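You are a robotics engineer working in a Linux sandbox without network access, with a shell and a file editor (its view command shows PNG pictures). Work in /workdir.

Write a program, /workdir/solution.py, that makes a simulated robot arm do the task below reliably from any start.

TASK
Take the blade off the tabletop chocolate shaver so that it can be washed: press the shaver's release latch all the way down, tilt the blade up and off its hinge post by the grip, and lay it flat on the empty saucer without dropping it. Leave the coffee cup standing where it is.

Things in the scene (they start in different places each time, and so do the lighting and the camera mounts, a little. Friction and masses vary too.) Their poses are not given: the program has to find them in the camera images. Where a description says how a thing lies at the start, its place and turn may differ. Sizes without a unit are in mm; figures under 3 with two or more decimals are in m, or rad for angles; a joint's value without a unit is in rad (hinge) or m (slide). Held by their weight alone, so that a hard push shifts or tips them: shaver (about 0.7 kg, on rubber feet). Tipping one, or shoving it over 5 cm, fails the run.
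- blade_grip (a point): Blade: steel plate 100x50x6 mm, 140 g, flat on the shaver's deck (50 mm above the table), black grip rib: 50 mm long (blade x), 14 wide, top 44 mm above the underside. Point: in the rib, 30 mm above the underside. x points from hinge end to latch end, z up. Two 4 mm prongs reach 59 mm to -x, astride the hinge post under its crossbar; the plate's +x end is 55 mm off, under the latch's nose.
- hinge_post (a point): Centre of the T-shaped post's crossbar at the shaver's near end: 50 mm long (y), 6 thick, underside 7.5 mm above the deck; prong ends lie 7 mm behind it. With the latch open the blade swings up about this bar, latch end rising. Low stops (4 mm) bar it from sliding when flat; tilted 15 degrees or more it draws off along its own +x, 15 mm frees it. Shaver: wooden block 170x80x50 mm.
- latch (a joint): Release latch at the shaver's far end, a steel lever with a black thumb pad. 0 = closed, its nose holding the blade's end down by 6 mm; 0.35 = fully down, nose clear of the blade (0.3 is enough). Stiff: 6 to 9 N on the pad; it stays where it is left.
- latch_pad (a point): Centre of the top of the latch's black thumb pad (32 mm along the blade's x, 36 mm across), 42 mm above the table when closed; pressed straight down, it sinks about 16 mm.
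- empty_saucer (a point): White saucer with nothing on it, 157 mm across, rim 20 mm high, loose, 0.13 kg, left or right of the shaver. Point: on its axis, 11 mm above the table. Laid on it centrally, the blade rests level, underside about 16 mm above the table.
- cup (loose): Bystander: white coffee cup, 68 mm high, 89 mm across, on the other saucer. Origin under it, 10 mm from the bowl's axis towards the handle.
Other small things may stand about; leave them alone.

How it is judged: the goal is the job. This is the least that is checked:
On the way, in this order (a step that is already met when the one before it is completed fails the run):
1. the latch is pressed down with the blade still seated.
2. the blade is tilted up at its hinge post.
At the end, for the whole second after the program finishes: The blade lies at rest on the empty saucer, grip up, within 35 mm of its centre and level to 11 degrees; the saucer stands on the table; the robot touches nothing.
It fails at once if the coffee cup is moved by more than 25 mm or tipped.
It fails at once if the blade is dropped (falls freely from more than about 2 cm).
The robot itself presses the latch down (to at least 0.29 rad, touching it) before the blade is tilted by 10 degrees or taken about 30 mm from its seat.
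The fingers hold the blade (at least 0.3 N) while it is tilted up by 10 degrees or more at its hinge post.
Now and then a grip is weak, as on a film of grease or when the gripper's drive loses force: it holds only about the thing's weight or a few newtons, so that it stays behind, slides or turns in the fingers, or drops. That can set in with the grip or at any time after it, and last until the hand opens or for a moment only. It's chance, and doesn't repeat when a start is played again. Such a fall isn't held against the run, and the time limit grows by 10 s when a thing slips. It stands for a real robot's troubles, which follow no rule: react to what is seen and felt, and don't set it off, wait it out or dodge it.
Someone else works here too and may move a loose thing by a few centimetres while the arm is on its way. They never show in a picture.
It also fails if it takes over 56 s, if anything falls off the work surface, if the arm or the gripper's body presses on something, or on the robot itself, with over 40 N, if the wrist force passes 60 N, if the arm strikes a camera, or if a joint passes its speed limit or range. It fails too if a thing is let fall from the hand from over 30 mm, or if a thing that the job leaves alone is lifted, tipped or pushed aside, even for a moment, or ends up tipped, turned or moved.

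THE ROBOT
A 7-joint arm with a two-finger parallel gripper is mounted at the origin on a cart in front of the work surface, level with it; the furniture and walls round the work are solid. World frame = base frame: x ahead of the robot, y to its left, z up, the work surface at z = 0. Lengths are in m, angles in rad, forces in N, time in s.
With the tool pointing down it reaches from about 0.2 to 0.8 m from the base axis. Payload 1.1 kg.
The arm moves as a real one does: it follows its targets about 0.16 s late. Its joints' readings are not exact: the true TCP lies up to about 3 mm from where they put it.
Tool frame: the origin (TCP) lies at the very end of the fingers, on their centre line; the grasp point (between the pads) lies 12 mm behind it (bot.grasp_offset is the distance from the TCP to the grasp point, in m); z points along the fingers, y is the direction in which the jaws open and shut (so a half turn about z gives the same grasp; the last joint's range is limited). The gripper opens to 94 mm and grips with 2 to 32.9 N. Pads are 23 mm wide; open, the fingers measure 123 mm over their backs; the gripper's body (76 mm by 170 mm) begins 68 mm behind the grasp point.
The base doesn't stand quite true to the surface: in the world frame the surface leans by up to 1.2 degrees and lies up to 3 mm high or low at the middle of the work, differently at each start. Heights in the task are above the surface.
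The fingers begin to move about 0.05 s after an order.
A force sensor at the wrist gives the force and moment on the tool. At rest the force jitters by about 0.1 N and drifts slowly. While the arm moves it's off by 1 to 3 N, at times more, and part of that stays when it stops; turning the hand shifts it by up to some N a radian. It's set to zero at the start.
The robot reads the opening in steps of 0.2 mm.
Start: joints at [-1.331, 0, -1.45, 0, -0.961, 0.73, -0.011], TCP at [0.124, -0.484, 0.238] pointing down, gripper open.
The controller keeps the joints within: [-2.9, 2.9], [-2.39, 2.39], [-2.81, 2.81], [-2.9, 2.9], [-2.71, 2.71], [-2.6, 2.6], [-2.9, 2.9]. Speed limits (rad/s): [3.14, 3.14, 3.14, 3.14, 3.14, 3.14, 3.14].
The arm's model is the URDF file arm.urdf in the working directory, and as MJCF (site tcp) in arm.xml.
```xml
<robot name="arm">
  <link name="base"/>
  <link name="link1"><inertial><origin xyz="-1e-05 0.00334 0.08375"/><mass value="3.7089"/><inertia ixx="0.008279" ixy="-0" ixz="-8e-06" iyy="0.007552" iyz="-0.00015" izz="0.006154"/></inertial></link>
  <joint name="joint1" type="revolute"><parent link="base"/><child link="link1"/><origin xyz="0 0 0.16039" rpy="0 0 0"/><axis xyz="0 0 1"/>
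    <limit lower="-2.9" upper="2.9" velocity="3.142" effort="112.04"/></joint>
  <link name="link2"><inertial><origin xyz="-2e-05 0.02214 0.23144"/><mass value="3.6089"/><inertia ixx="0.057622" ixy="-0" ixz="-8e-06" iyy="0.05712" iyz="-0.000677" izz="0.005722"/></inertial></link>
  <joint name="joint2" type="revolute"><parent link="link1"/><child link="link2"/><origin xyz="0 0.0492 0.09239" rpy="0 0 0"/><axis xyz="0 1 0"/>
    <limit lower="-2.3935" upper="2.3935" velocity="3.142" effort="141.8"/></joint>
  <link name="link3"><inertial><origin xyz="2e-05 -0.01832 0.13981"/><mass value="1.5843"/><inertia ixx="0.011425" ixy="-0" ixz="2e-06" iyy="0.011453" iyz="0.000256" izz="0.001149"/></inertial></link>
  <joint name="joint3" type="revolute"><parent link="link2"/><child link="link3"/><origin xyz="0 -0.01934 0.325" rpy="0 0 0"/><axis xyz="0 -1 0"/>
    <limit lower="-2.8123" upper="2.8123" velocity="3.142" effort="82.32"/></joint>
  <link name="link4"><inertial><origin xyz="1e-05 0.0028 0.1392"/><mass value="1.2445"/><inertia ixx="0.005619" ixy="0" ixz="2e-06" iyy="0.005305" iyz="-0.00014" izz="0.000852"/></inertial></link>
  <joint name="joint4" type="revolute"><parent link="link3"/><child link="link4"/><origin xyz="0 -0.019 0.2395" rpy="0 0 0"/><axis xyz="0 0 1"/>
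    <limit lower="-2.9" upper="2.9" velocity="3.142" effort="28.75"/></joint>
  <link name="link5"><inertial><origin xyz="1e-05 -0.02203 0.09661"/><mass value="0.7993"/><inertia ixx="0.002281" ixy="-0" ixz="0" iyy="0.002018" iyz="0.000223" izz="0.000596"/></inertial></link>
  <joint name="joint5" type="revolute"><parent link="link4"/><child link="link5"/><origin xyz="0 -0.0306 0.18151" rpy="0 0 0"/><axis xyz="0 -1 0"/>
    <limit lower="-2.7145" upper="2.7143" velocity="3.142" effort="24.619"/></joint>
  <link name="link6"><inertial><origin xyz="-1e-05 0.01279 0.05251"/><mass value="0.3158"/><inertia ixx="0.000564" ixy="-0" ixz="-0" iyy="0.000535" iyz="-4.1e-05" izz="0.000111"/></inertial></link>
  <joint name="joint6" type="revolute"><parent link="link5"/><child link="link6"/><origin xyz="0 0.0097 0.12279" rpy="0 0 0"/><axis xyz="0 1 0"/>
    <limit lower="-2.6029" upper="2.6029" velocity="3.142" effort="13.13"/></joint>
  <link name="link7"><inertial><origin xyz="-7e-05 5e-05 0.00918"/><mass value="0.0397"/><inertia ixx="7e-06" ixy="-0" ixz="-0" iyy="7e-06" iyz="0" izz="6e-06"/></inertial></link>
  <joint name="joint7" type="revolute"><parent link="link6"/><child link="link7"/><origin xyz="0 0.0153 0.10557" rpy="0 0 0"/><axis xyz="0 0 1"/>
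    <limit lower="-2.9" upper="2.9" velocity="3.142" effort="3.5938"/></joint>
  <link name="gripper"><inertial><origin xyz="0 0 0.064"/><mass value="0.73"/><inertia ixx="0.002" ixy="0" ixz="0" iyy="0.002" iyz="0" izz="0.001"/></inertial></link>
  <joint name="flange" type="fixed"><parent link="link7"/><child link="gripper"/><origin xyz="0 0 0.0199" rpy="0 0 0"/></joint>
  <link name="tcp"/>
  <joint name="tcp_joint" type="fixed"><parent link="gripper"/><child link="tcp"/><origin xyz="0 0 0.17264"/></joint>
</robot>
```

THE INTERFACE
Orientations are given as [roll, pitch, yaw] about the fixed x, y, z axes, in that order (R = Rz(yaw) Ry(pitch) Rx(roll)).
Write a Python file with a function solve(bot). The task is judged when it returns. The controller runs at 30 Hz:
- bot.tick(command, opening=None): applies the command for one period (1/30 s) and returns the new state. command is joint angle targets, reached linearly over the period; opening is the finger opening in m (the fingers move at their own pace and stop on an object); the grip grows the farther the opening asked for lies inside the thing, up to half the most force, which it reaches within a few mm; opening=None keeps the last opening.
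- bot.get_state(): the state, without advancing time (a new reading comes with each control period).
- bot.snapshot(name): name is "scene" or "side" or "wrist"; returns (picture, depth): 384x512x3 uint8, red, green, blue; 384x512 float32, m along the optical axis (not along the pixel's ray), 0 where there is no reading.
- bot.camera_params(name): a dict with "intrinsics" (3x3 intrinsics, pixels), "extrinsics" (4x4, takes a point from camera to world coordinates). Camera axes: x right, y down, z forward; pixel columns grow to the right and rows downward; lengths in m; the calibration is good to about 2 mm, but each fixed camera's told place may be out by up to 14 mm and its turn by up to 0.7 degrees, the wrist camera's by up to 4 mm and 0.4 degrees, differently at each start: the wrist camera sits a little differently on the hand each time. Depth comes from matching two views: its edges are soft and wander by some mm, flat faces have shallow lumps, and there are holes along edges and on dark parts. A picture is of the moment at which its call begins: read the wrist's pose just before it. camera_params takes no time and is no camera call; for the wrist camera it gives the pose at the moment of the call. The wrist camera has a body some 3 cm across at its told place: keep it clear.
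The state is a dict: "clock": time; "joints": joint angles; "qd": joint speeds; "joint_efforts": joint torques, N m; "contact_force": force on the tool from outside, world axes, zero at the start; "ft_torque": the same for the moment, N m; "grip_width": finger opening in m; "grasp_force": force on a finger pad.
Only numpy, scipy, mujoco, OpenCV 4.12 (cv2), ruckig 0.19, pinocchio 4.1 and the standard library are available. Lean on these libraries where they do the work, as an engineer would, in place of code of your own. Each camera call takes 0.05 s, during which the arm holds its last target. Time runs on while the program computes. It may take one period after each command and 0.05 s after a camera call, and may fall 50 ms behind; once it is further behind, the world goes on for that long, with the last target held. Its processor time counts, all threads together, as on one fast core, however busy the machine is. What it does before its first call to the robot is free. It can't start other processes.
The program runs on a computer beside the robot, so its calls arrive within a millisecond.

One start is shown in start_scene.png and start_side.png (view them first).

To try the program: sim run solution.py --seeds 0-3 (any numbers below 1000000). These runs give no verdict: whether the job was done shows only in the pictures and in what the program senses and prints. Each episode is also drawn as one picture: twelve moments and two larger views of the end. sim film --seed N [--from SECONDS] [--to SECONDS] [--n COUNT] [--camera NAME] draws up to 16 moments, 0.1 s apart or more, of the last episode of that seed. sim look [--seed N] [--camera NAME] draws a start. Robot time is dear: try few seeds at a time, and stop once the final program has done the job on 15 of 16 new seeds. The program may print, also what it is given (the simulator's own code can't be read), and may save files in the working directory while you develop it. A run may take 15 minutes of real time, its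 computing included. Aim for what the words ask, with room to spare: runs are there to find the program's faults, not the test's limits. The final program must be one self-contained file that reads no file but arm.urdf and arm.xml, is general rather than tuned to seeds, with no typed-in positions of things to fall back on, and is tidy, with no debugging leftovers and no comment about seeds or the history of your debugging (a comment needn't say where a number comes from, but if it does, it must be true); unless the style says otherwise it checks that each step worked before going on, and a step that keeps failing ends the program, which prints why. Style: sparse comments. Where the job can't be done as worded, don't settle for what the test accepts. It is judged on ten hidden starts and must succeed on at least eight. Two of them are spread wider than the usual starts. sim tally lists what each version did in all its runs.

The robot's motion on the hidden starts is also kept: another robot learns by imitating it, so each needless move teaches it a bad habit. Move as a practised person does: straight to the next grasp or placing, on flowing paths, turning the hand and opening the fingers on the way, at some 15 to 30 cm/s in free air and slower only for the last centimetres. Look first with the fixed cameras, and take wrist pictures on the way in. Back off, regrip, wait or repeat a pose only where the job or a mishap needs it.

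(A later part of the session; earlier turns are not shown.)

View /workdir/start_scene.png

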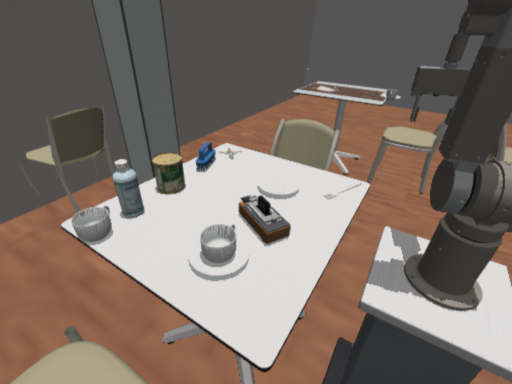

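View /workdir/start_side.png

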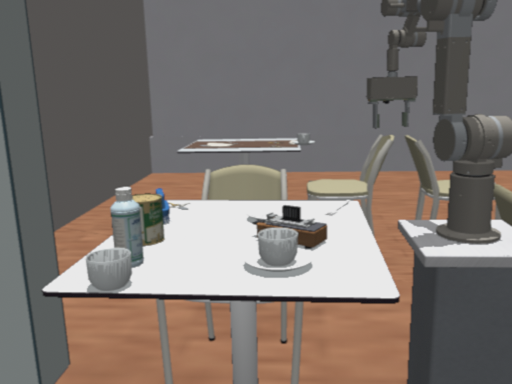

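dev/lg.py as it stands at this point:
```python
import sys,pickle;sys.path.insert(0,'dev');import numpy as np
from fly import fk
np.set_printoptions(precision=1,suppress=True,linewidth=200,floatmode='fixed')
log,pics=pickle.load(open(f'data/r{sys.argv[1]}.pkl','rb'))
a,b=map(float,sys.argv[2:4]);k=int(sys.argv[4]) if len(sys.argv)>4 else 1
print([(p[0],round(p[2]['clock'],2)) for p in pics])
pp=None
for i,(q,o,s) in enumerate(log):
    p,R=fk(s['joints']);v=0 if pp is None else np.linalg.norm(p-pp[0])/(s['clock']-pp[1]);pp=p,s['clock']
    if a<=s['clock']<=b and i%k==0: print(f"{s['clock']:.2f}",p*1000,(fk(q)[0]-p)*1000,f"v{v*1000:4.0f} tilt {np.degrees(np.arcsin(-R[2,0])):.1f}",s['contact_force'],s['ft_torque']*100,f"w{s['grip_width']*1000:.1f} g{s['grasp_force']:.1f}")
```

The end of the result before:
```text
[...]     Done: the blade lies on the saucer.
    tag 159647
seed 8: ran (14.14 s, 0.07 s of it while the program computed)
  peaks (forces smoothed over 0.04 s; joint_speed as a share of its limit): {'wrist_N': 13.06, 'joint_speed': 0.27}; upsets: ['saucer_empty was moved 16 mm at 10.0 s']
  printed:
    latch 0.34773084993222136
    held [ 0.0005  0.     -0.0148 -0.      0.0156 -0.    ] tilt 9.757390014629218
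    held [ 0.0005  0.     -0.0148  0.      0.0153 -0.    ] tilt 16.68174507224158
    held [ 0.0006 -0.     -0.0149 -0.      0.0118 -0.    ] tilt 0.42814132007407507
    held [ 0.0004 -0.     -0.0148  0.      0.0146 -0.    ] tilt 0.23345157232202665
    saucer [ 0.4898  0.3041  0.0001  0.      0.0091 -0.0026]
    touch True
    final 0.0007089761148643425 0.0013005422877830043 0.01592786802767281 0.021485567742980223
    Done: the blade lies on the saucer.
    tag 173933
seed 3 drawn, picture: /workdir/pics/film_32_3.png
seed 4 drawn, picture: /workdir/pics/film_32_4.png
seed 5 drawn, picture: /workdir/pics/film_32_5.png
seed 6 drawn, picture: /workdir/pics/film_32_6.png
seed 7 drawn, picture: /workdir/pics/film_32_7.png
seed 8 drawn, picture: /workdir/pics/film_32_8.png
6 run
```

```bash
cd /workdir; python dev/lg.py 191420 7.4 13 2; python dev/lg.py 197445 7 11.5 2; for t in 207887 173933 159647; do python dev/lg.py $t 7.4 9.8 4|tail -n +2; echo; done
```

```text
[('wrist', 0.0), ('scene', 0.05), ('wrist', 2.4), ('wrist', 3.05), ('wrist', 5.93), ('wrist', 7.98), ('wrist', 8.73), ('wrist', 10.12), ('wrist', 10.8), ('wrist', 12.55)]
7.42 [563.9 -31.1  65.6] [-0.5  0.4  2.9] v   7 tilt 0.2 [-0.5 -0.6 -1.7] [-2.0  4.0 -2.5] w13.9 g16.5
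7.48 [563.6 -31.0  66.4] [-0.7  0.4  3.1] v  16 tilt 1.1 [ 0.2 -0.4 -1.7] [-1.9  3.9 -1.2] w13.9 g16.4
7.55 [563.2 -30.9  67.7] [-0.6  0.4  2.8] v  22 tilt 2.2 [-0.8 -0.5 -1.9] [-2.0  7.1 -1.3] w13.9 g16.5
7.62 [562.7 -30.6  69.2] [-0.7  0.4  2.5] v  23 tilt 3.4 [-0.6 -1.2 -2.1] [-1.0  9.1 -2.0] w13.9 g16.4
7.68 [562.3 -30.4  70.5] [-0.7  0.3  2.4] v  21 tilt 4.6 [-0.9 -0.5 -2.1] [-0.7 10.8 -2.5] w13.9 g16.5
7.75 [561.9 -30.2  71.8] [-0.8  0.3  2.4] v  20 tilt 5.9 [-0.3 -0.2 -2.1] [ 0.7 13.6 -3.5] w13.9 g16.5
7.82 [561.4 -30.0  73.0] [-0.8  0.3  2.4] v  20 tilt 7.1 [-0.6 -0.5 -2.4] [ 2.9 14.6 -2.7] w13.9 g16.4
7.88 [560.9 -29.8  74.2] [-0.8  0.4  2.4] v  20 tilt 8.3 [ 0.1 -0.5 -1.7] [ 3.5 16.9 -3.2] w13.9 g16.4
7.95 [560.4 -29.6  75.4] [-0.9  0.4  2.3] v  20 tilt 9.6 [-0.3 -0.2 -2.2] [ 4.7 19.0 -2.5] w13.9 g16.4
8.07 [559.3 -29.3  77.6] [-0.9  0.5  2.2] v  20 tilt 11.8 [-0.2 -0.4 -1.9] [ 5.5 21.6 -3.3] w13.9 g16.4
8.13 [558.7 -29.0  78.7] [-0.9  0.4  2.2] v  18 tilt 13.0 [-0.4 -0.1 -2.0] [ 7.4 23.3 -2.8] w13.9 g16.5
8.20 [558.3 -28.8  79.8] [-0.9  0.4  2.0] v  18 tilt 14.2 [-0.6 -0.4 -2.6] [ 6.4 22.5 -3.0] w13.9 g16.5
8.27 [557.5 -28.6  80.8] [ 0.4 -0.0  1.5] v  20 tilt 15.3 [-0.5 -0.2 -2.7] [ 8.0 26.3 -3.7] w13.9 g16.4
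8.33 [557.0 -28.4  81.7] [ 3.4 -1.4  1.5] v  15 tilt 16.2 [-0.7 -0.1 -2.1] [ 7.8 29.9 -2.9] w13.9 g16.5
8.40 [557.6 -28.5  82.5] [ 7.3 -3.3  2.2] v  20 tilt 16.6 [-0.9 -0.1 -2.9] [12.0 33.3 -2.5] w13.9 g16.5
8.47 [558.4 -28.9  82.8] [11.7 -5.1  3.6] v   8 tilt 16.8 [-1.7 -0.2 -2.4] [ 8.8 41.5 -4.9] w13.9 g16.5
8.53 [561.5 -29.1  84.2] [13.5 -7.1  4.0] v  66 tilt 16.9 [-2.6 -2.4 -2.8] [-35.5  60.4  -6.5] w13.9 g16.4
8.60 [567.3 -30.0  86.3] [11.2 -7.7  3.0] v  95 tilt 17.1 [-1.7 -0.7 -2.0] [-21.2  50.0  -3.9] w13.9 g16.4
8.67 [572.8 -32.4  88.2] [ 7.0 -5.9  1.7] v  96 tilt 17.2 [ 0.4 -0.3 -2.0] [ 8.2 25.9 -3.4] w13.9 g16.5
8.73 [576.6 -35.2  89.5] [ 3.6 -3.3  1.5] v  66 tilt 17.2 [ 0.2 -0.5 -2.1] [ 7.7 26.0 -4.1] w13.9 g16.4
8.85 [578.7 -37.3  90.5] [ 2.3 -1.5  3.0] v  18 tilt 16.0 [-0.3 -0.6 -2.0] [ 9.5 24.6 -3.3] w13.9 g16.4
8.92 [578.5 -37.7  91.4] [ 3.1 -1.5  4.4] v  18 tilt 14.5 [-1.0 -0.1 -2.2] [ 8.6 31.4 -4.0] w13.9 g16.4
8.98 [579.2 -38.1  93.2] [ 3.1 -1.2  4.8] v  33 tilt 12.3 [-1.1 -0.4 -1.8] [ 6.7 22.9 -2.4] w13.9 g16.4
9.05 [580.3 -38.5  95.4] [2.7 0.7 4.7] v  38 tilt 9.9 [-0.7 -0.5 -1.7] [ 3.3 18.6 -2.9] w13.9 g16.5
9.12 [581.4 -38.6  97.5] [2.1 5.2 4.3] v  35 tilt 7.3 [-0.7 -0.2 -1.1] [ 0.2 13.5 -2.2] w13.9 g16.5
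9.18 [582.6 -37.4  99.3] [ 1.5 12.0  3.5] v  40 tilt 4.9 [-0.3 -1.0 -1.4] [-6.0  8.3 -1.9] w13.9 g16.4
9.25 [583.6 -33.9 100.6] [ 0.8 20.2  2.8] v  65 tilt 3.2 [-0.1  0.3 -1.4] [ 7.2  4.7 -1.1] w13.9 g16.5
9.32 [584.2 -30.1 101.5] [ 0.7 30.9  2.5] v  66 tilt 2.1 [-0.1 -1.6 -1.5] [-17.8   3.3  -3.2] w13.9 g16.5
9.38 [584.3 -21.5 102.2] [ 1.0 38.1  2.2] v 154 tilt 1.7 [-0.3 -1.2 -2.0] [-14.6   4.9  -2.0] w13.9 g16.4
9.45 [584.6  -7.8 103.1] [ 1.1 40.4  1.9] v 217 tilt 1.5 [-0.8 -0.7 -1.8] [-6.5  4.3 -1.9] w13.9 g16.4
9.52 [585.0   7.8 103.7] [ 1.2 40.8  1.8] v 239 tilt 1.5 [-0.2 -1.2 -2.0] [-6.6  4.0 -1.5] w13.9 g16.5
9.58 [585.3  24.2 104.4] [ 1.4 40.3  1.6] v 250 tilt 1.6 [-1.1 -0.7 -1.5] [-2.9  5.1 -2.1] w13.9 g16.4
9.65 [585.5  41.1 105.5] [ 1.7 39.5  1.1] v 254 tilt 1.7 [ 0.3 -1.0 -1.0] [-2.7  5.1 -0.7] w13.9 g16.5
9.72 [585.7  58.0 106.2] [ 2.0 38.5  0.9] v 254 tilt 1.7 [ 0.6 -0.2 -1.8] [-1.1  5.2 -1.8] w13.9 g16.4
9.78 [585.9  74.2 106.7] [ 2.2 38.3  0.9] v 239 tilt 1.8 [ 0.4 -1.8 -1.6] [-2.1  4.8 -0.7] w13.9 g16.5
9.85 [586.2  90.0 107.1] [ 2.4 38.5  1.0] v 237 tilt 2.0 [-0.3 -0.9 -1.2] [-4.4  5.3 -2.2] w13.9 g16.5
9.92 [586.7 105.8 107.6] [ 2.4 38.6  1.0] v 238 tilt 2.2 [-0.4  0.2 -1.8] [-3.5  5.3 -0.8] w13.9 g16.5
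9.98 [587.3 121.8 108.1] [ 2.2 38.7  1.1] v 240 tilt 2.4 [-0.7 -0.6 -1.5] [-4.8 10.3 -2.3] w13.9 g16.4
10.05 [588.4 137.8 108.7] [ 1.6 38.6  1.0] v 242 tilt 2.7 [-0.7 -0.5 -0.9] [-2.9  7.6 -1.4] w13.9 g16.5
10.12 [589.3 153.9 109.2] [ 1.3 44.5  1.2] v 240 tilt 2.9 [ 0.0 -0.3 -1.4] [-1.1  5.8 -1.2] w13.9 g16.4
10.23 [590.3 182.3 110.1] [ 0.9 36.5  1.0] v 233 tilt 3.2 [ 0.3 -0.6 -2.0] [ 0.2  5.6 -0.5] w13.9 g16.5
10.30 [590.5 197.0 110.5] [ 1.0 33.8  1.0] v 220 tilt 3.4 [-0.8 -0.5 -2.7] [-3.3  8.6 -1.4] w13.9 g16.4
10.37 [591.0 211.5 110.9] [-0.0 28.0  0.7] v 214 tilt 3.6 [-0.8 -0.3 -1.6] [ 1.5  7.8 -1.8] w13.9 g16.4
10.43 [591.2 224.1 111.2] [-2.3 21.1 -0.3] v 179 tilt 3.7 [-0.7  0.8 -1.8] [ 5.0  8.3 -1.1] w13.9 g16.5
10.50 [590.7 233.9 111.2] [-4.5 14.3 -3.3] v 137 tilt 3.9 [-0.3  0.7 -1.4] [ 4.2  6.7 -1.6] w13.9 g16.4
10.57 [588.9 240.9 110.3] [-4.5  8.4 -8.6] v 101 tilt 3.9 [-0.3  0.1 -1.2] [ 4.7  5.3 -1.5] w13.9 g16.4
10.63 [587.5 245.8 109.1] [ -3.5   3.9 -16.0] v  72 tilt 4.0 [-0.8 -0.1 -1.6] [ 0.6 15.0 -1.9] w13.9 g16.4
10.70 [588.5 249.3 106.3] [ -4.4   0.6 -22.5] v  72 tilt 4.3 [-0.6 -0.3 -0.6] [ 1.8  5.3 -1.7] w13.9 g16.4
10.77 [587.8 250.3  99.0] [ -3.8  -0.3 -24.5] v 127 tilt 4.3 [ 0.3  0.1 -1.3] [-1.3  9.6 -2.8] w13.9 g16.5
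10.88 [585.7 250.3  80.1] [ -1.7   0.0 -21.5] v 168 tilt 4.1 [-0.7 -0.8 -2.1] [-0.7  7.0 -2.2] w13.9 g16.4
10.95 [584.5 250.0  70.0] [ -0.5   0.5 -18.4] v 146 tilt 4.0 [-0.4 -0.2 -1.7] [-1.2 11.3 -2.1] w13.9 g16.4
11.02 [584.1 250.1  61.1] [ -0.4   0.4 -13.4] v 130 tilt 4.0 [-0.7 -0.5 -1.5] [-3.6  8.6 -2.2] w13.9 g16.4
11.08 [583.6 250.0  53.7] [-0.7  0.3 -7.6] v 102 tilt 3.9 [ 0.0  0.1 -1.9] [ 0.0  9.2 -1.8] w13.9 g16.5
11.15 [583.1 249.8  49.0] [-0.5  0.4 -4.2] v  62 tilt 3.9 [-0.2 -0.3 -2.6] [-0.5 10.0 -1.9] w13.9 g16.5
11.22 [582.9 249.7  46.6] [-0.3  0.5 -3.1] v  29 tilt 3.9 [-0.3 -0.6 -2.1] [-2.4  8.4 -1.1] w13.9 g16.5
11.28 [583.0 249.8  45.4] [-0.4  0.4 -3.3] v  16 tilt 3.9 [-0.7 -0.3 -2.0] [-1.9  9.4 -1.9] w13.9 g16.4
11.35 [583.2 249.9  44.3] [-0.6  0.3 -3.6] v  16 tilt 3.9 [-0.1 -0.4 -1.7] [-1.2  8.6 -1.2] w13.9 g16.5
11.42 [583.2 249.9  43.1] [-0.6  0.3 -3.7] v  19 tilt 3.9 [-0.2 -0.1 -1.6] [-0.3  8.2 -1.5] w13.9 g16.5
11.48 [583.2 249.9  41.7] [-0.6  0.3 -3.6] v  22 tilt 3.9 [-0.6 -0.4 -1.7] [-1.3  9.4 -1.4] w13.9 g16.4
11.55 [583.1 249.9  40.2] [-0.5  0.3 -3.4] v  22 tilt 3.9 [-0.1 -0.9 -1.3] [-3.5  5.1 -1.4] w13.9 g16.4
11.62 [583.2 249.9  39.1] [-0.6  0.3 -3.7] v  13 tilt 3.9 [-0.5 -1.1  2.6] [-16.0  11.8  -1.4] w13.9 g16.4
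11.68 [583.3 250.3  38.3] [-0.1 -0.4  0.8] v  16 tilt 3.9 [-0.1 -0.5  0.1] [-1.7  5.1 -1.7] w14.7 g0.0
11.75 [583.3 250.6  38.2] [-0.1 -0.7  1.0] v   1 tilt 3.9 [-0.8 -0.6  0.0] [-1.6  7.6 -1.6] w23.6 g0.0
11.82 [583.3 250.6  38.2] [-0.1 -0.6  1.8] v   1 tilt 3.9 [-0.5 -0.8 -0.0] [-2.7  8.4 -2.3] w35.9 g0.0
11.88 [583.3 250.6  38.2] [-0.1 -0.7  4.8] v   1 tilt 3.9 [-0.5 -0.5  0.4] [-2.8  8.1 -3.0] w42.0 g0.0
11.95 [582.6 250.2  38.1] [ 0.6 -0.3 11.3] v  19 tilt 3.8 [-0.4 -0.5 -0.3] [-0.5  6.3 -2.0] w43.5 g0.0
12.02 [580.8 249.4  38.3] [ 2.4  0.5 20.7] v  35 tilt 3.5 [-0.3 -0.8 -0.6] [-2.3  8.1 -1.5] w43.8 g0.0
12.08 [578.7 248.4  41.6] [ 4.4  1.5 28.9] v  73 tilt 3.3 [-0.1  0.0 -1.1] [-1.7  6.1 -1.8] w44.0 g0.0
12.15 [577.6 247.9  49.5] [ 5.5  2.0 33.0] v 140 tilt 3.2 [-0.7 -0.6 -0.0] [-2.6 10.4 -2.7] w44.0 g0.0
12.22 [578.9 248.4  62.0] [ 4.3  1.5 31.4] v 202 tilt 3.4 [ 0.3 -0.6  0.4] [-1.3  6.3 -0.8] w44.0 g0.0
12.28 [580.8 249.2  76.2] [ 2.4  0.7 25.7] v 215 tilt 3.6 [ 0.1 -0.3 -0.3] [-2.9  7.2 -2.1] w44.0 g0.0
12.35 [582.5 249.9  89.2] [ 0.7 -0.0 17.7] v 188 tilt 3.8 [-0.1  0.1  0.6] [-1.3  5.2 -2.3] w44.0 g0.0
12.42 [583.5 250.4  99.1] [-0.3 -0.5  9.7] v 135 tilt 4.0 [ 0.1 -0.5  1.0] [-3.5  6.1 -1.9] w44.0 g0.0
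12.48 [583.9 250.5 105.1] [-0.7 -0.6  4.0] v  77 tilt 4.0 [-0.2 -0.2  0.3] [-1.1  6.6 -2.9] w44.0 g0.0
12.55 [583.7 250.4 107.8] [-0.6 -0.5  1.3] v  30 tilt 4.0 [-0.5 -0.8 -0.2] [-2.8  8.5 -2.0] w44.0 g0.0
[('wrist', 0.0), ('scene', 0.05), ('wrist', 2.4), ('wrist', 3.05), ('wrist', 5.87), ('wrist', 8.42), ('wrist', 10.27), ('wrist', 11.02), ('wrist', 12.0), ('wrist', 12.58), ('wrist', 14.3)]
7.02 [551.1 -38.5  68.9] [ 0.5 -1.0  1.0] v  13 tilt -0.9 [ 0.9 -0.3  0.2] [-1.3 -3.0 -1.2] w21.8 g0.0
7.08 [551.2 -38.9  69.2] [ 0.3 -0.7  0.8] v   4 tilt -0.8 [ 1.0  0.1 -1.7] [ 3.5 -3.1 -1.4] w13.9 g16.4
7.15 [551.1 -39.0  69.2] [ 0.4 -0.6  0.9] v   3 tilt -0.8 [ 1.0 -0.4 -0.6] [-0.9  0.5 -0.4] w13.9 g16.4
7.22 [551.1 -39.2  69.2] [ 0.3 -0.4  1.3] v   3 tilt -0.8 [ 0.8 -0.3 -1.1] [ 0.7  0.3 -0.1] w13.9 g16.4
7.28 [551.3 -39.5  69.4] [-0.2  0.1  2.1] v   8 tilt -0.6 [ 1.3 -0.3 -0.8] [-2.2 -1.1 -0.8] w14.0 g6.9
7.35 [551.4 -39.6  69.9] [-0.3  0.2  1.4] v  10 tilt -0.0 [ 1.2 -0.2 -0.4] [-1.7 -4.0 -0.9] w14.0 g3.3
7.42 [550.9 -39.4  70.9] [ 0.3 -0.0  0.0] v  18 tilt 0.4 [ 0.7 -0.2 -0.5] [-4.8  0.3 -0.5] w14.0 g3.1
7.48 [550.8 -39.3  71.7] [ 0.6 -0.2 -1.3] v   9 tilt 0.6 [ 0.4 -0.5  0.6] [-2.8  2.6 -0.5] w14.0 g3.1
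7.55 [550.5 -39.3  71.6] [ 1.1 -0.3 -1.6] v   8 tilt 0.5 [ 1.4 -0.3  0.4] [-0.6 -8.7 -0.6] w14.0 g3.1
7.62 [549.4 -39.2  71.5] [ 2.2 -0.4 -1.5] v   9 tilt 0.0 [ 0.7 -0.3  0.2] [ 3.8 -2.3 -2.3] w14.0 g3.1
7.68 [549.8 -39.2  71.2] [ 1.7 -0.3 -1.2] v  10 tilt -0.2 [ 0.9 -0.6 -0.1] [-0.8  1.6 -0.7] w14.0 g3.1
7.75 [550.3 -39.3  70.8] [ 1.2 -0.3 -0.8] v  10 tilt -0.4 [ 0.9 -0.6 -0.1] [-3.2 -0.3  0.1] w14.0 g3.1
7.82 [550.7 -38.7  70.4] [ 0.8 -0.9 -0.5] v  13 tilt -0.5 [ 1.3 -0.7  0.3] [-3.1 -2.0 -1.2] w14.0 g3.1
7.88 [551.0 -38.0  70.2] [ 0.6 -1.6 -0.2] v  10 tilt -0.6 [ 1.7 -0.3  0.1] [-0.6 -3.9 -0.6] w18.4 g0.0
7.95 [551.1 -37.7  70.1] [ 0.4 -1.9  0.1] v   5 tilt -0.7 [ 1.0  0.3 -0.2] [ 0.1 -3.7 -0.0] w29.6 g0.0
8.02 [551.1 -37.5  70.1] [-0.0 -1.9  1.8] v   3 tilt -0.7 [ 0.8 -0.3 -0.1] [-0.9 -2.8  0.1] w40.1 g0.0
8.08 [550.8 -37.6  70.6] [-0.5 -1.5  5.0] v  13 tilt -0.9 [ 0.8 -0.3 -0.4] [-1.3 -3.0 -0.8] w43.1 g0.0
8.15 [550.0 -37.9  72.3] [-0.7 -0.9  7.7] v  34 tilt -1.4 [ 0.6 -0.7 -0.1] [-1.1 -2.7 -0.4] w43.8 g0.0
8.22 [549.4 -38.0  75.4] [-1.0 -0.4  8.4] v  52 tilt -2.2 [ 0.6 -0.2 -0.2] [-1.7 -3.2  0.2] w44.0 g0.0
8.28 [549.1 -38.1  79.2] [-1.0 -0.2  6.5] v  58 tilt -3.1 [ 0.9 -0.1  0.4] [-2.0 -4.1 -0.4] w44.0 g0.0
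8.35 [549.0 -38.1  82.6] [-1.0 -0.2  3.4] v  46 tilt -3.8 [ 0.8 -0.0 -0.0] [-3.0 -5.4  0.5] w44.0 g0.0
8.42 [548.9 -38.1  84.6] [-0.9 -0.2  1.4] v  25 tilt -4.2 [ 0.6 -0.3 -0.0] [-2.7 -6.4 -1.2] w44.0 g0.0
8.53 [548.2 -38.2  85.6] [-0.2 -0.1  0.3] v   7 tilt -4.6 [ 0.8 -0.4 -0.1] [-2.5 -6.3 -0.4] w44.0 g0.0
8.60 [547.9 -38.2  85.7] [ 0.3 -0.1 -0.5] v   4 tilt -4.7 [ 0.8 -0.6 -0.3] [-3.7 -7.0 -0.1] w44.0 g0.0
8.67 [547.8 -38.2  85.7] [ 1.0 -0.2 -3.2] v   3 tilt -4.7 [ 1.0 -0.4  0.1] [-3.4 -6.0 -0.0] w44.0 g0.0
8.73 [547.7 -38.2  84.9] [ 2.1 -0.4 -6.7] v  16 tilt -4.8 [ 1.0 -0.4 -0.0] [-3.1 -6.6  0.0] w44.0 g0.0
8.80 [548.0 -38.2  82.6] [ 2.8 -0.5 -8.7] v  43 tilt -4.8 [ 1.2 -0.2  0.4] [-3.3 -5.7 -1.2] w44.0 g0.0
8.87 [549.5 -38.4  79.1] [ 1.9 -0.5 -8.2] v  58 tilt -4.7 [ 0.7 -0.2 -0.1] [-2.2 -4.7 -0.2] w44.0 g0.0
8.93 [552.8 -38.7  76.9] [-1.1 -0.2 -6.9] v  63 tilt -4.1 [ 1.6 -0.1  0.1] [-3.9 -9.7 -0.4] w44.0 g0.0
9.00 [554.5 -38.8  73.1] [-2.8 -0.0 -3.2] v  74 tilt -3.5 [ 1.7 -0.4 -0.3] [-3.1 -9.5 -0.6] w44.0 g0.0
9.07 [553.0 -39.8  68.9] [-1.3  0.9  1.1] v  64 tilt -2.9 [ 0.8 -0.0 -0.2] [-1.4 -4.5 -1.1] w44.0 g0.0
9.13 [551.8 -41.4  67.4] [-0.1  2.5  2.6] v  28 tilt -2.2 [ 1.0 -0.5  0.2] [-3.3 -3.2 -0.9] w44.0 g0.0
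9.20 [551.3 -41.7  68.0] [0.4 2.8 2.0] v  13 tilt -1.5 [ 0.5 -0.1  0.4] [-1.7 -1.0 -0.8] w44.0 g0.0
9.27 [551.5 -41.1  69.0] [0.2 2.2 1.0] v  18 tilt -1.1 [ 1.0 -0.5  0.1] [-2.4 -1.5 -1.2] w39.6 g0.0
9.33 [551.8 -40.4  69.6] [-0.1  1.6  0.3] v  13 tilt -0.9 [ 1.1 -0.3  0.2] [-1.5 -2.1 -1.2] w28.2 g0.0
9.40 [551.9 -39.8  69.8] [-0.2  0.9  0.1] v  10 tilt -0.8 [1.2 2.2 0.2] [27.1 -7.9 -3.9] w15.3 g0.3
9.47 [551.8 -39.6  69.8] [-0.1  0.7  0.1] v   4 tilt -0.8 [ 1.0 -0.7  0.5] [-11.2  -0.5  -0.9] w13.9 g16.4
9.53 [551.7 -39.3  69.8] [-0.1  0.5  0.4] v   4 tilt -0.7 [ 0.9 -0.5  0.6] [-5.4  1.6 -0.0] w13.9 g16.4
9.60 [551.7 -39.2  69.8] [-0.3  0.4  1.2] v   0 tilt -0.7 [ 0.9 -0.9  0.6] [-7.5  8.3 -2.0] w13.9 g16.4
9.67 [551.6 -39.2  70.1] [-0.6  0.5  2.3] v   5 tilt -0.3 [ 0.9 -0.8  2.0] [-5.2 23.0 -1.6] w13.9 g16.4
9.73 [551.4 -39.1  70.8] [-0.8  0.6  3.1] v  13 tilt 0.4 [ 0.3 -1.1  1.5] [-5.2 25.9 -2.6] w13.9 g16.4
9.80 [551.1 -39.0  71.9] [-0.8  0.6  3.5] v  19 tilt 1.4 [ 1.0 -1.3 -0.1] [-7.5  6.7 -0.9] w13.9 g16.4
9.87 [550.5 -38.5  73.3] [-0.7  0.3  3.4] v  24 tilt 2.6 [ 0.7 -0.7 -1.2] [ 0.7  3.1 -1.3] w13.9 g16.4
9.93 [549.8 -38.1  74.7] [-0.5  0.1  3.2] v  23 tilt 3.7 [ 1.0 -0.6 -1.4] [ 1.1  4.3 -0.9] w13.9 g16.4
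10.00 [549.4 -37.9  76.1] [-0.5  0.0  3.0] v  22 tilt 5.0 [ 0.4 -0.7 -1.4] [ 1.6  7.1 -0.7] w13.9 g16.4
10.07 [548.9 -37.8  77.4] [-0.6  0.1  2.9] v  21 tilt 6.2 [ 0.5 -0.7 -1.8] [ 1.8  7.3 -0.8] w13.9 g16.4
10.13 [548.4 -37.6  78.7] [-0.6  0.1  2.8] v  20 tilt 7.4 [ 0.7 -0.4 -1.5] [ 2.1  9.5 -0.5] w13.9 g16.4
10.20 [547.9 -37.4  79.9] [-0.6  0.1  2.8] v  20 tilt 8.7 [ 0.9  0.4 -1.4] [ 3.6  9.6 -0.0] w13.9 g16.4
10.27 [547.4 -37.3  81.1] [-1.0  0.2  3.2] v  20 tilt 9.9 [ 0.9 -0.2 -1.8] [ 2.3  8.2 -0.8] w13.9 g16.4
10.38 [546.5 -37.0  83.4] [-0.9  0.3  2.5] v  22 tilt 12.2 [ 1.8 -0.6 -1.8] [-2.4 -2.8  0.5] w13.9 g16.4
10.45 [546.1 -36.9  84.5] [-1.1  0.3  2.3] v  17 tilt 13.4 [ 1.6 -0.6 -3.1] [-1.2 -1.8 -0.4] w13.9 g16.4
10.52 [545.6 -36.7  85.4] [-0.7  0.2  1.8] v  17 tilt 14.6 [ 2.6 -0.7 -4.4] [ -3.1 -20.0   0.6] w13.9 g16.4
10.58 [544.6 -36.5  86.1] [ 1.8 -0.5  1.3] v  20 tilt 15.6 [ 2.1 -0.7 -4.7] [ 1.1 -3.4 -0.2] w13.9 g16.4
10.65 [544.2 -36.3  86.5] [ 6.0 -2.0  1.6] v   6 tilt 16.1 [ 0.9 -0.7 -4.8] [ 4.2 14.1 -0.8] w13.9 g16.4
10.72 [545.3 -36.6  86.9] [10.2 -3.4  2.3] v  24 tilt 16.4 [ 0.7 -1.0 -3.2] [ 4.7 21.5 -0.8] w13.9 g16.4
10.78 [546.8 -36.8  87.4] [14.0 -5.1  3.2] v  35 tilt 16.5 [-0.4 -0.5 -2.3] [ 6.9 33.2 -2.5] w13.9 g16.4
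10.85 [552.0 -36.9  89.0] [13.3 -6.5  2.8] v  94 tilt 16.7 [ 0.2  0.2 -1.8] [ 7.5 25.6 -1.3] w13.9 g16.4
10.92 [558.6 -37.5  91.0] [ 9.0 -6.7  1.6] v 104 tilt 16.9 [ 0.8  0.3 -1.8] [ 9.8 21.9  0.4] w13.9 g16.4
10.98 [563.8 -39.4  92.3] [ 4.5 -5.0  0.9] v  76 tilt 17.0 [ 1.4  0.1 -1.4] [ 7.4 18.1  0.1] w13.9 g16.4
11.10 [566.9 -43.4  93.2] [ 2.2 -1.3  2.5] v  39 tilt 16.2 [ 0.2 -0.2 -1.6] [ 4.2 24.6 -2.1] w13.9 g16.4
11.17 [567.4 -44.0  93.9] [ 2.4 -0.9  3.9] v  13 tilt 15.1 [ 0.2 -0.4 -1.5] [ 7.5 23.7 -0.7] w13.9 g16.4
11.23 [567.6 -44.3  95.5] [ 2.9 -0.9  4.8] v  29 tilt 13.3 [ 0.2 -0.1 -1.5] [ 6.3 22.2 -0.7] w13.9 g16.4
11.30 [568.7 -44.7  97.7] [ 2.6 -1.6  4.9] v  39 tilt 10.9 [ 0.3 -0.2 -1.6] [ 5.1 15.7 -0.2] w13.9 g16.4
11.37 [569.9 -45.3 100.0] [ 2.2 -4.2  4.7] v  40 tilt 8.4 [-0.1  0.3 -1.5] [ 5.6 11.4 -0.4] w13.9 g16.4
11.43 [571.1 -46.7 102.1] [ 1.5 -9.3  3.9] v  44 tilt 5.8 [ 0.7  0.2 -1.8] [ 5.9  6.4 -0.1] w13.9 g16.4
11.50 [572.3 -50.0 103.8] [  0.7 -16.1   2.9] v  65 tilt 3.5 [ 1.9  0.2 -1.9] [ 7.0  1.6 -0.4] w13.9 g16.4
7.41 [547.1  39.3  68.8] [ 0.4 -0.6  0.7] v   4 tilt -1.1 [-1.1  0.5 -0.9] [7.8 3.3 2.4] w13.9 g16.4
7.54 [547.0  39.0  68.8] [ 0.3 -0.2  1.2] v   3 tilt -1.1 [-0.9 -0.2 -0.9] [-0.2  5.2  2.5] w13.9 g16.4
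7.67 [547.2  38.7  69.5] [-0.6  0.2  2.6] v   9 tilt -0.3 [-1.0 -0.2  0.0] [ 0.2 17.6  3.1] w13.9 g16.4
7.81 [546.6  38.8  71.6] [-0.9  0.2  2.8] v  20 tilt 1.7 [-1.1 -0.0 -1.2] [-0.4  6.8  3.0] w13.9 g16.4
7.94 [545.5  39.1  74.2] [-0.7  0.1  2.6] v  21 tilt 4.1 [-1.0 -0.4 -0.9] [0.6 9.9 2.2] w13.9 g16.4
8.07 [544.6  39.2  76.7] [-0.8  0.1  2.5] v  20 tilt 6.6 [-1.1 -0.6 -1.3] [ 1.0 13.4  2.4] w13.9 g16.4
8.21 [543.5  39.4  79.2] [-0.9  0.1  2.4] v  20 tilt 9.0 [-1.3 -0.2 -1.2] [ 1.9 16.0  1.9] w13.9 g16.4
8.39 [541.8  39.7  82.5] [-1.0  0.2  2.3] v  18 tilt 12.4 [-1.1 -0.2 -1.5] [ 2.7 21.3  1.4] w13.9 g16.4
8.53 [540.6  39.8  84.5] [ 0.3 -0.0  1.6] v  17 tilt 14.8 [-0.2 -0.0 -3.8] [0.6 3.2 1.1] w13.9 g16.4
8.66 [540.0  39.9  85.5] [ 8.5 -1.5  2.3] v   8 tilt 16.0 [-1.5 -0.2 -4.9] [ 2.1 31.7  2.6] w13.9 g16.4
8.79 [544.7  40.1  87.2] [14.8 -3.7  3.2] v  74 tilt 16.3 [-1.7 -0.2 -1.6] [ 1.5 34.3  1.1] w13.9 g16.4
8.93 [557.4  40.4  91.2] [ 7.2 -4.9  1.0] v  92 tilt 16.7 [-0.9  0.2 -1.0] [ 3.5 21.7  2.4] w13.9 g16.4
9.11 [563.5  35.8  92.7] [ 2.4 -0.6  3.1] v  22 tilt 15.5 [-1.2  0.0 -1.8] [ 2.0 24.3  2.5] w13.9 g16.4
9.24 [564.2  35.3  95.6] [ 3.1 -0.1  4.8] v  34 tilt 11.8 [-1.3 -0.7 -1.8] [ 2.5 22.3  0.8] w13.9 g16.4
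9.38 [566.6  35.3 100.0] [2.3 6.0 4.3] v  37 tilt 6.7 [-0.1 -0.7 -1.1] [-2.1 14.1  0.9] w13.9 g16.4
9.51 [569.3  40.2 103.2] [ 1.2 20.9  2.5] v  61 tilt 2.3 [-1.2 -0.1 -1.4] [1.9 6.4 1.9] w13.9 g16.4
9.64 [571.6  52.6 104.5] [ 0.6 38.7  1.4] v 149 tilt 0.4 [-1.1 -1.3 -1.4] [-11.5   3.7   1.8] w13.9 g16.4
9.78 [573.0  81.5 105.6] [ 1.0 41.7  0.6] v 233 tilt -0.1 [-1.0 -0.0 -0.8] [-1.4  5.3  2.4] w13.9 g16.4

7.42 [522.1  68.2  65.0] [1.0 1.1 1.8] v  22 tilt -0.9 [1.6 0.3 0.3] [ 0.1 -0.4  1.8] w34.3 g0.0
7.56 [522.9  68.2  66.2] [0.2 1.0 0.6] v   6 tilt -0.6 [ 2.1 -0.3 -1.1] [-10.3  -2.2   1.8] w13.9 g16.4
7.69 [522.8  68.3  66.2] [0.2 1.0 1.3] v   1 tilt -0.6 [ 1.8  0.3 -0.7] [-0.3  3.4  1.9] w13.9 g16.4
7.83 [522.9  69.1  66.8] [-0.6  0.0  2.9] v  13 tilt 0.2 [ 2.2  0.8 -0.1] [-2.6  5.5  3.1] w13.9 g16.4
7.96 [522.1  69.2  69.1] [-0.6 -0.2  3.0] v  23 tilt 2.2 [ 1.4  0.6 -1.5] [-1.4  4.5  2.5] w13.9 g16.4
8.09 [521.2  68.9  72.0] [-0.7 -0.0  2.5] v  22 tilt 4.6 [ 1.9  0.6 -1.3] [-2.3  7.3  2.7] w13.9 g16.4
8.22 [520.2  68.7  74.5] [-0.8 -0.0  2.4] v  20 tilt 7.1 [ 1.7  0.1 -1.3] [-3.1 11.6  1.9] w13.9 g16.4
8.36 [519.1  68.5  77.0] [-0.9 -0.1  2.4] v  20 tilt 9.6 [ 2.0  0.8 -1.5] [-2.9 14.9  2.5] w13.9 g16.4
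8.54 [517.4  68.2  80.2] [-0.9 -0.1  2.3] v  17 tilt 13.0 [ 1.9  0.8 -1.9] [-4.5 17.5  2.1] w13.9 g16.4
8.68 [516.2  68.0  82.1] [0.3 0.1 1.8] v  17 tilt 15.4 [ 3.8  0.9 -4.8] [-1.0 -9.4  2.2] w13.9 g16.4
8.81 [515.5  68.0  83.1] [8.7 1.5 2.5] v  15 tilt 16.5 [ 1.9  0.9 -5.1] [-6.0 27.8  2.7] w13.9 g16.4
8.94 [520.5  68.6  85.1] [14.5  2.9  3.5] v  77 tilt 16.9 [ 1.4  0.4 -1.4] [-5.7 30.4  1.9] w13.9 g16.4
9.07 [533.3  69.9  89.1] [6.8 2.5 1.3] v  96 tilt 17.3 [ 2.0 -0.0 -0.6] [-5.1 19.7  1.5] w13.9 g16.4
9.26 [539.3  70.7  90.7] [2.1 2.0 3.2] v  20 tilt 15.9 [ 1.5  1.1 -1.4] [-5.8 21.4  1.7] w13.9 g16.4
9.39 [540.0  71.3  93.5] [2.7 2.0 4.7] v  34 tilt 12.3 [ 2.0  0.2 -1.3] [-3.5 20.7  2.5] w13.9 g16.4
9.53 [542.3  72.0  97.8] [0.2 7.7 4.1] v  36 tilt 7.2 [ 1.0  0.9 -1.2] [-5.2 11.3  1.6] w13.9 g16.4
9.66 [543.0  78.1 100.6] [-5.0 20.9  2.3] v  75 tilt 2.9 [ 2.0 -0.5 -1.0] [-7.5  1.0  2.1] w13.9 g16.4
9.79 [539.4  95.6 101.7] [-8.6 32.9  1.3] v 171 tilt 1.0 [ 2.6 -0.4 -0.8] [-6.6  0.4  2.3] w13.9 g16.4

7.42 [600.0  42.2 101.3] [ -3.4  -2.4 -22.2] v  88 tilt -3.0 [-1.0  0.1  0.5] [-1.1 -1.2 -1.0] w44.0 g0.0
7.55 [598.2  42.4  84.4] [ -1.8  -2.3 -13.3] v 133 tilt -3.2 [-0.7 -0.1 -0.1] [-1.1 -1.4 -0.8] w44.0 g0.0
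7.68 [595.7  42.2  69.5] [ 0.7 -2.2  1.0] v 104 tilt -2.6 [-0.5  0.8 -1.0] [-1.9 -1.2 -0.7] w44.0 g0.0
7.82 [594.2  41.2  65.3] [ 2.1 -1.1  5.2] v  21 tilt -1.3 [-0.5  0.9 -0.5] [-0.9  2.8 -0.9] w44.0 g0.0
7.95 [595.8  38.9  68.3] [0.6 1.2 2.2] v  27 tilt -0.3 [-0.9  0.4  0.2] [-0.4  1.8 -0.8] w34.3 g0.0
8.08 [596.5  38.2  69.6] [-0.1  1.9  0.8] v   8 tilt 0.0 [-0.3 -0.3 -1.4] [-7.3  0.1 -2.8] w13.9 g16.4
8.22 [596.2  38.0  69.6] [0.0 2.1 1.4] v   3 tilt 0.0 [-0.7  0.1 -1.3] [-1.7  3.8  0.2] w13.9 g16.4
8.35 [596.4  39.1  70.3] [-0.9  1.1  2.7] v  12 tilt 0.8 [ 0.1 -0.1 -0.8] [-0.2 12.9  1.0] w13.9 g16.4
8.48 [595.6  39.8  72.4] [-1.0  0.5  2.7] v  21 tilt 2.8 [-0.5  0.5 -1.8] [-0.4  6.1 -0.4] w13.9 g16.4
8.62 [594.5  40.2  74.9] [-0.9  0.2  2.7] v  20 tilt 5.2 [-0.8  0.6 -1.4] [ 0.8 10.4 -1.3] w13.9 g16.4
8.75 [593.5  40.3  77.4] [-1.0  0.2  2.6] v  20 tilt 7.7 [-0.7  0.2 -1.6] [ 0.8 14.0 -0.6] w13.9 g16.4
8.88 [592.4  40.4  79.8] [-1.2  0.2  2.5] v  20 tilt 10.2 [-0.4 -0.0 -1.7] [ 2.2 18.0 -0.7] w13.9 g16.4
9.07 [590.8  40.6  83.2] [-1.3  0.2  2.3] v  19 tilt 13.6 [-0.8  0.5 -1.8] [ 2.3 20.2 -0.6] w13.9 g16.4
9.20 [589.6  40.8  85.3] [-0.1  0.1  1.5] v  18 tilt 16.0 [ 0.8  0.4 -3.7] [ 0.6  0.3 -1.5] w13.9 g16.4
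9.33 [588.7  40.8  86.2] [ 8.4 -1.3  2.5] v   4 tilt 17.1 [-0.6  0.2 -5.4] [ 3.9 26.7 -0.8] w13.9 g16.4
9.47 [593.0  41.0  88.0] [15.0 -3.2  3.5] v  80 tilt 17.4 [-1.4 -0.1 -2.5] [ 3.0 33.0 -1.0] w13.9 g16.4
9.60 [604.9  41.9  92.3] [ 8.2 -4.9  1.0] v  78 tilt 17.7 [-0.7  1.2 -1.1] [ 5.8 25.6  0.4] w13.9 g16.4
9.78 [610.9  37.6  93.6] [ 3.5 -0.9  3.5] v  27 tilt 16.4 [-0.6  0.7 -2.4] [ 3.0 24.8  0.1] w13.9 g16.4
```

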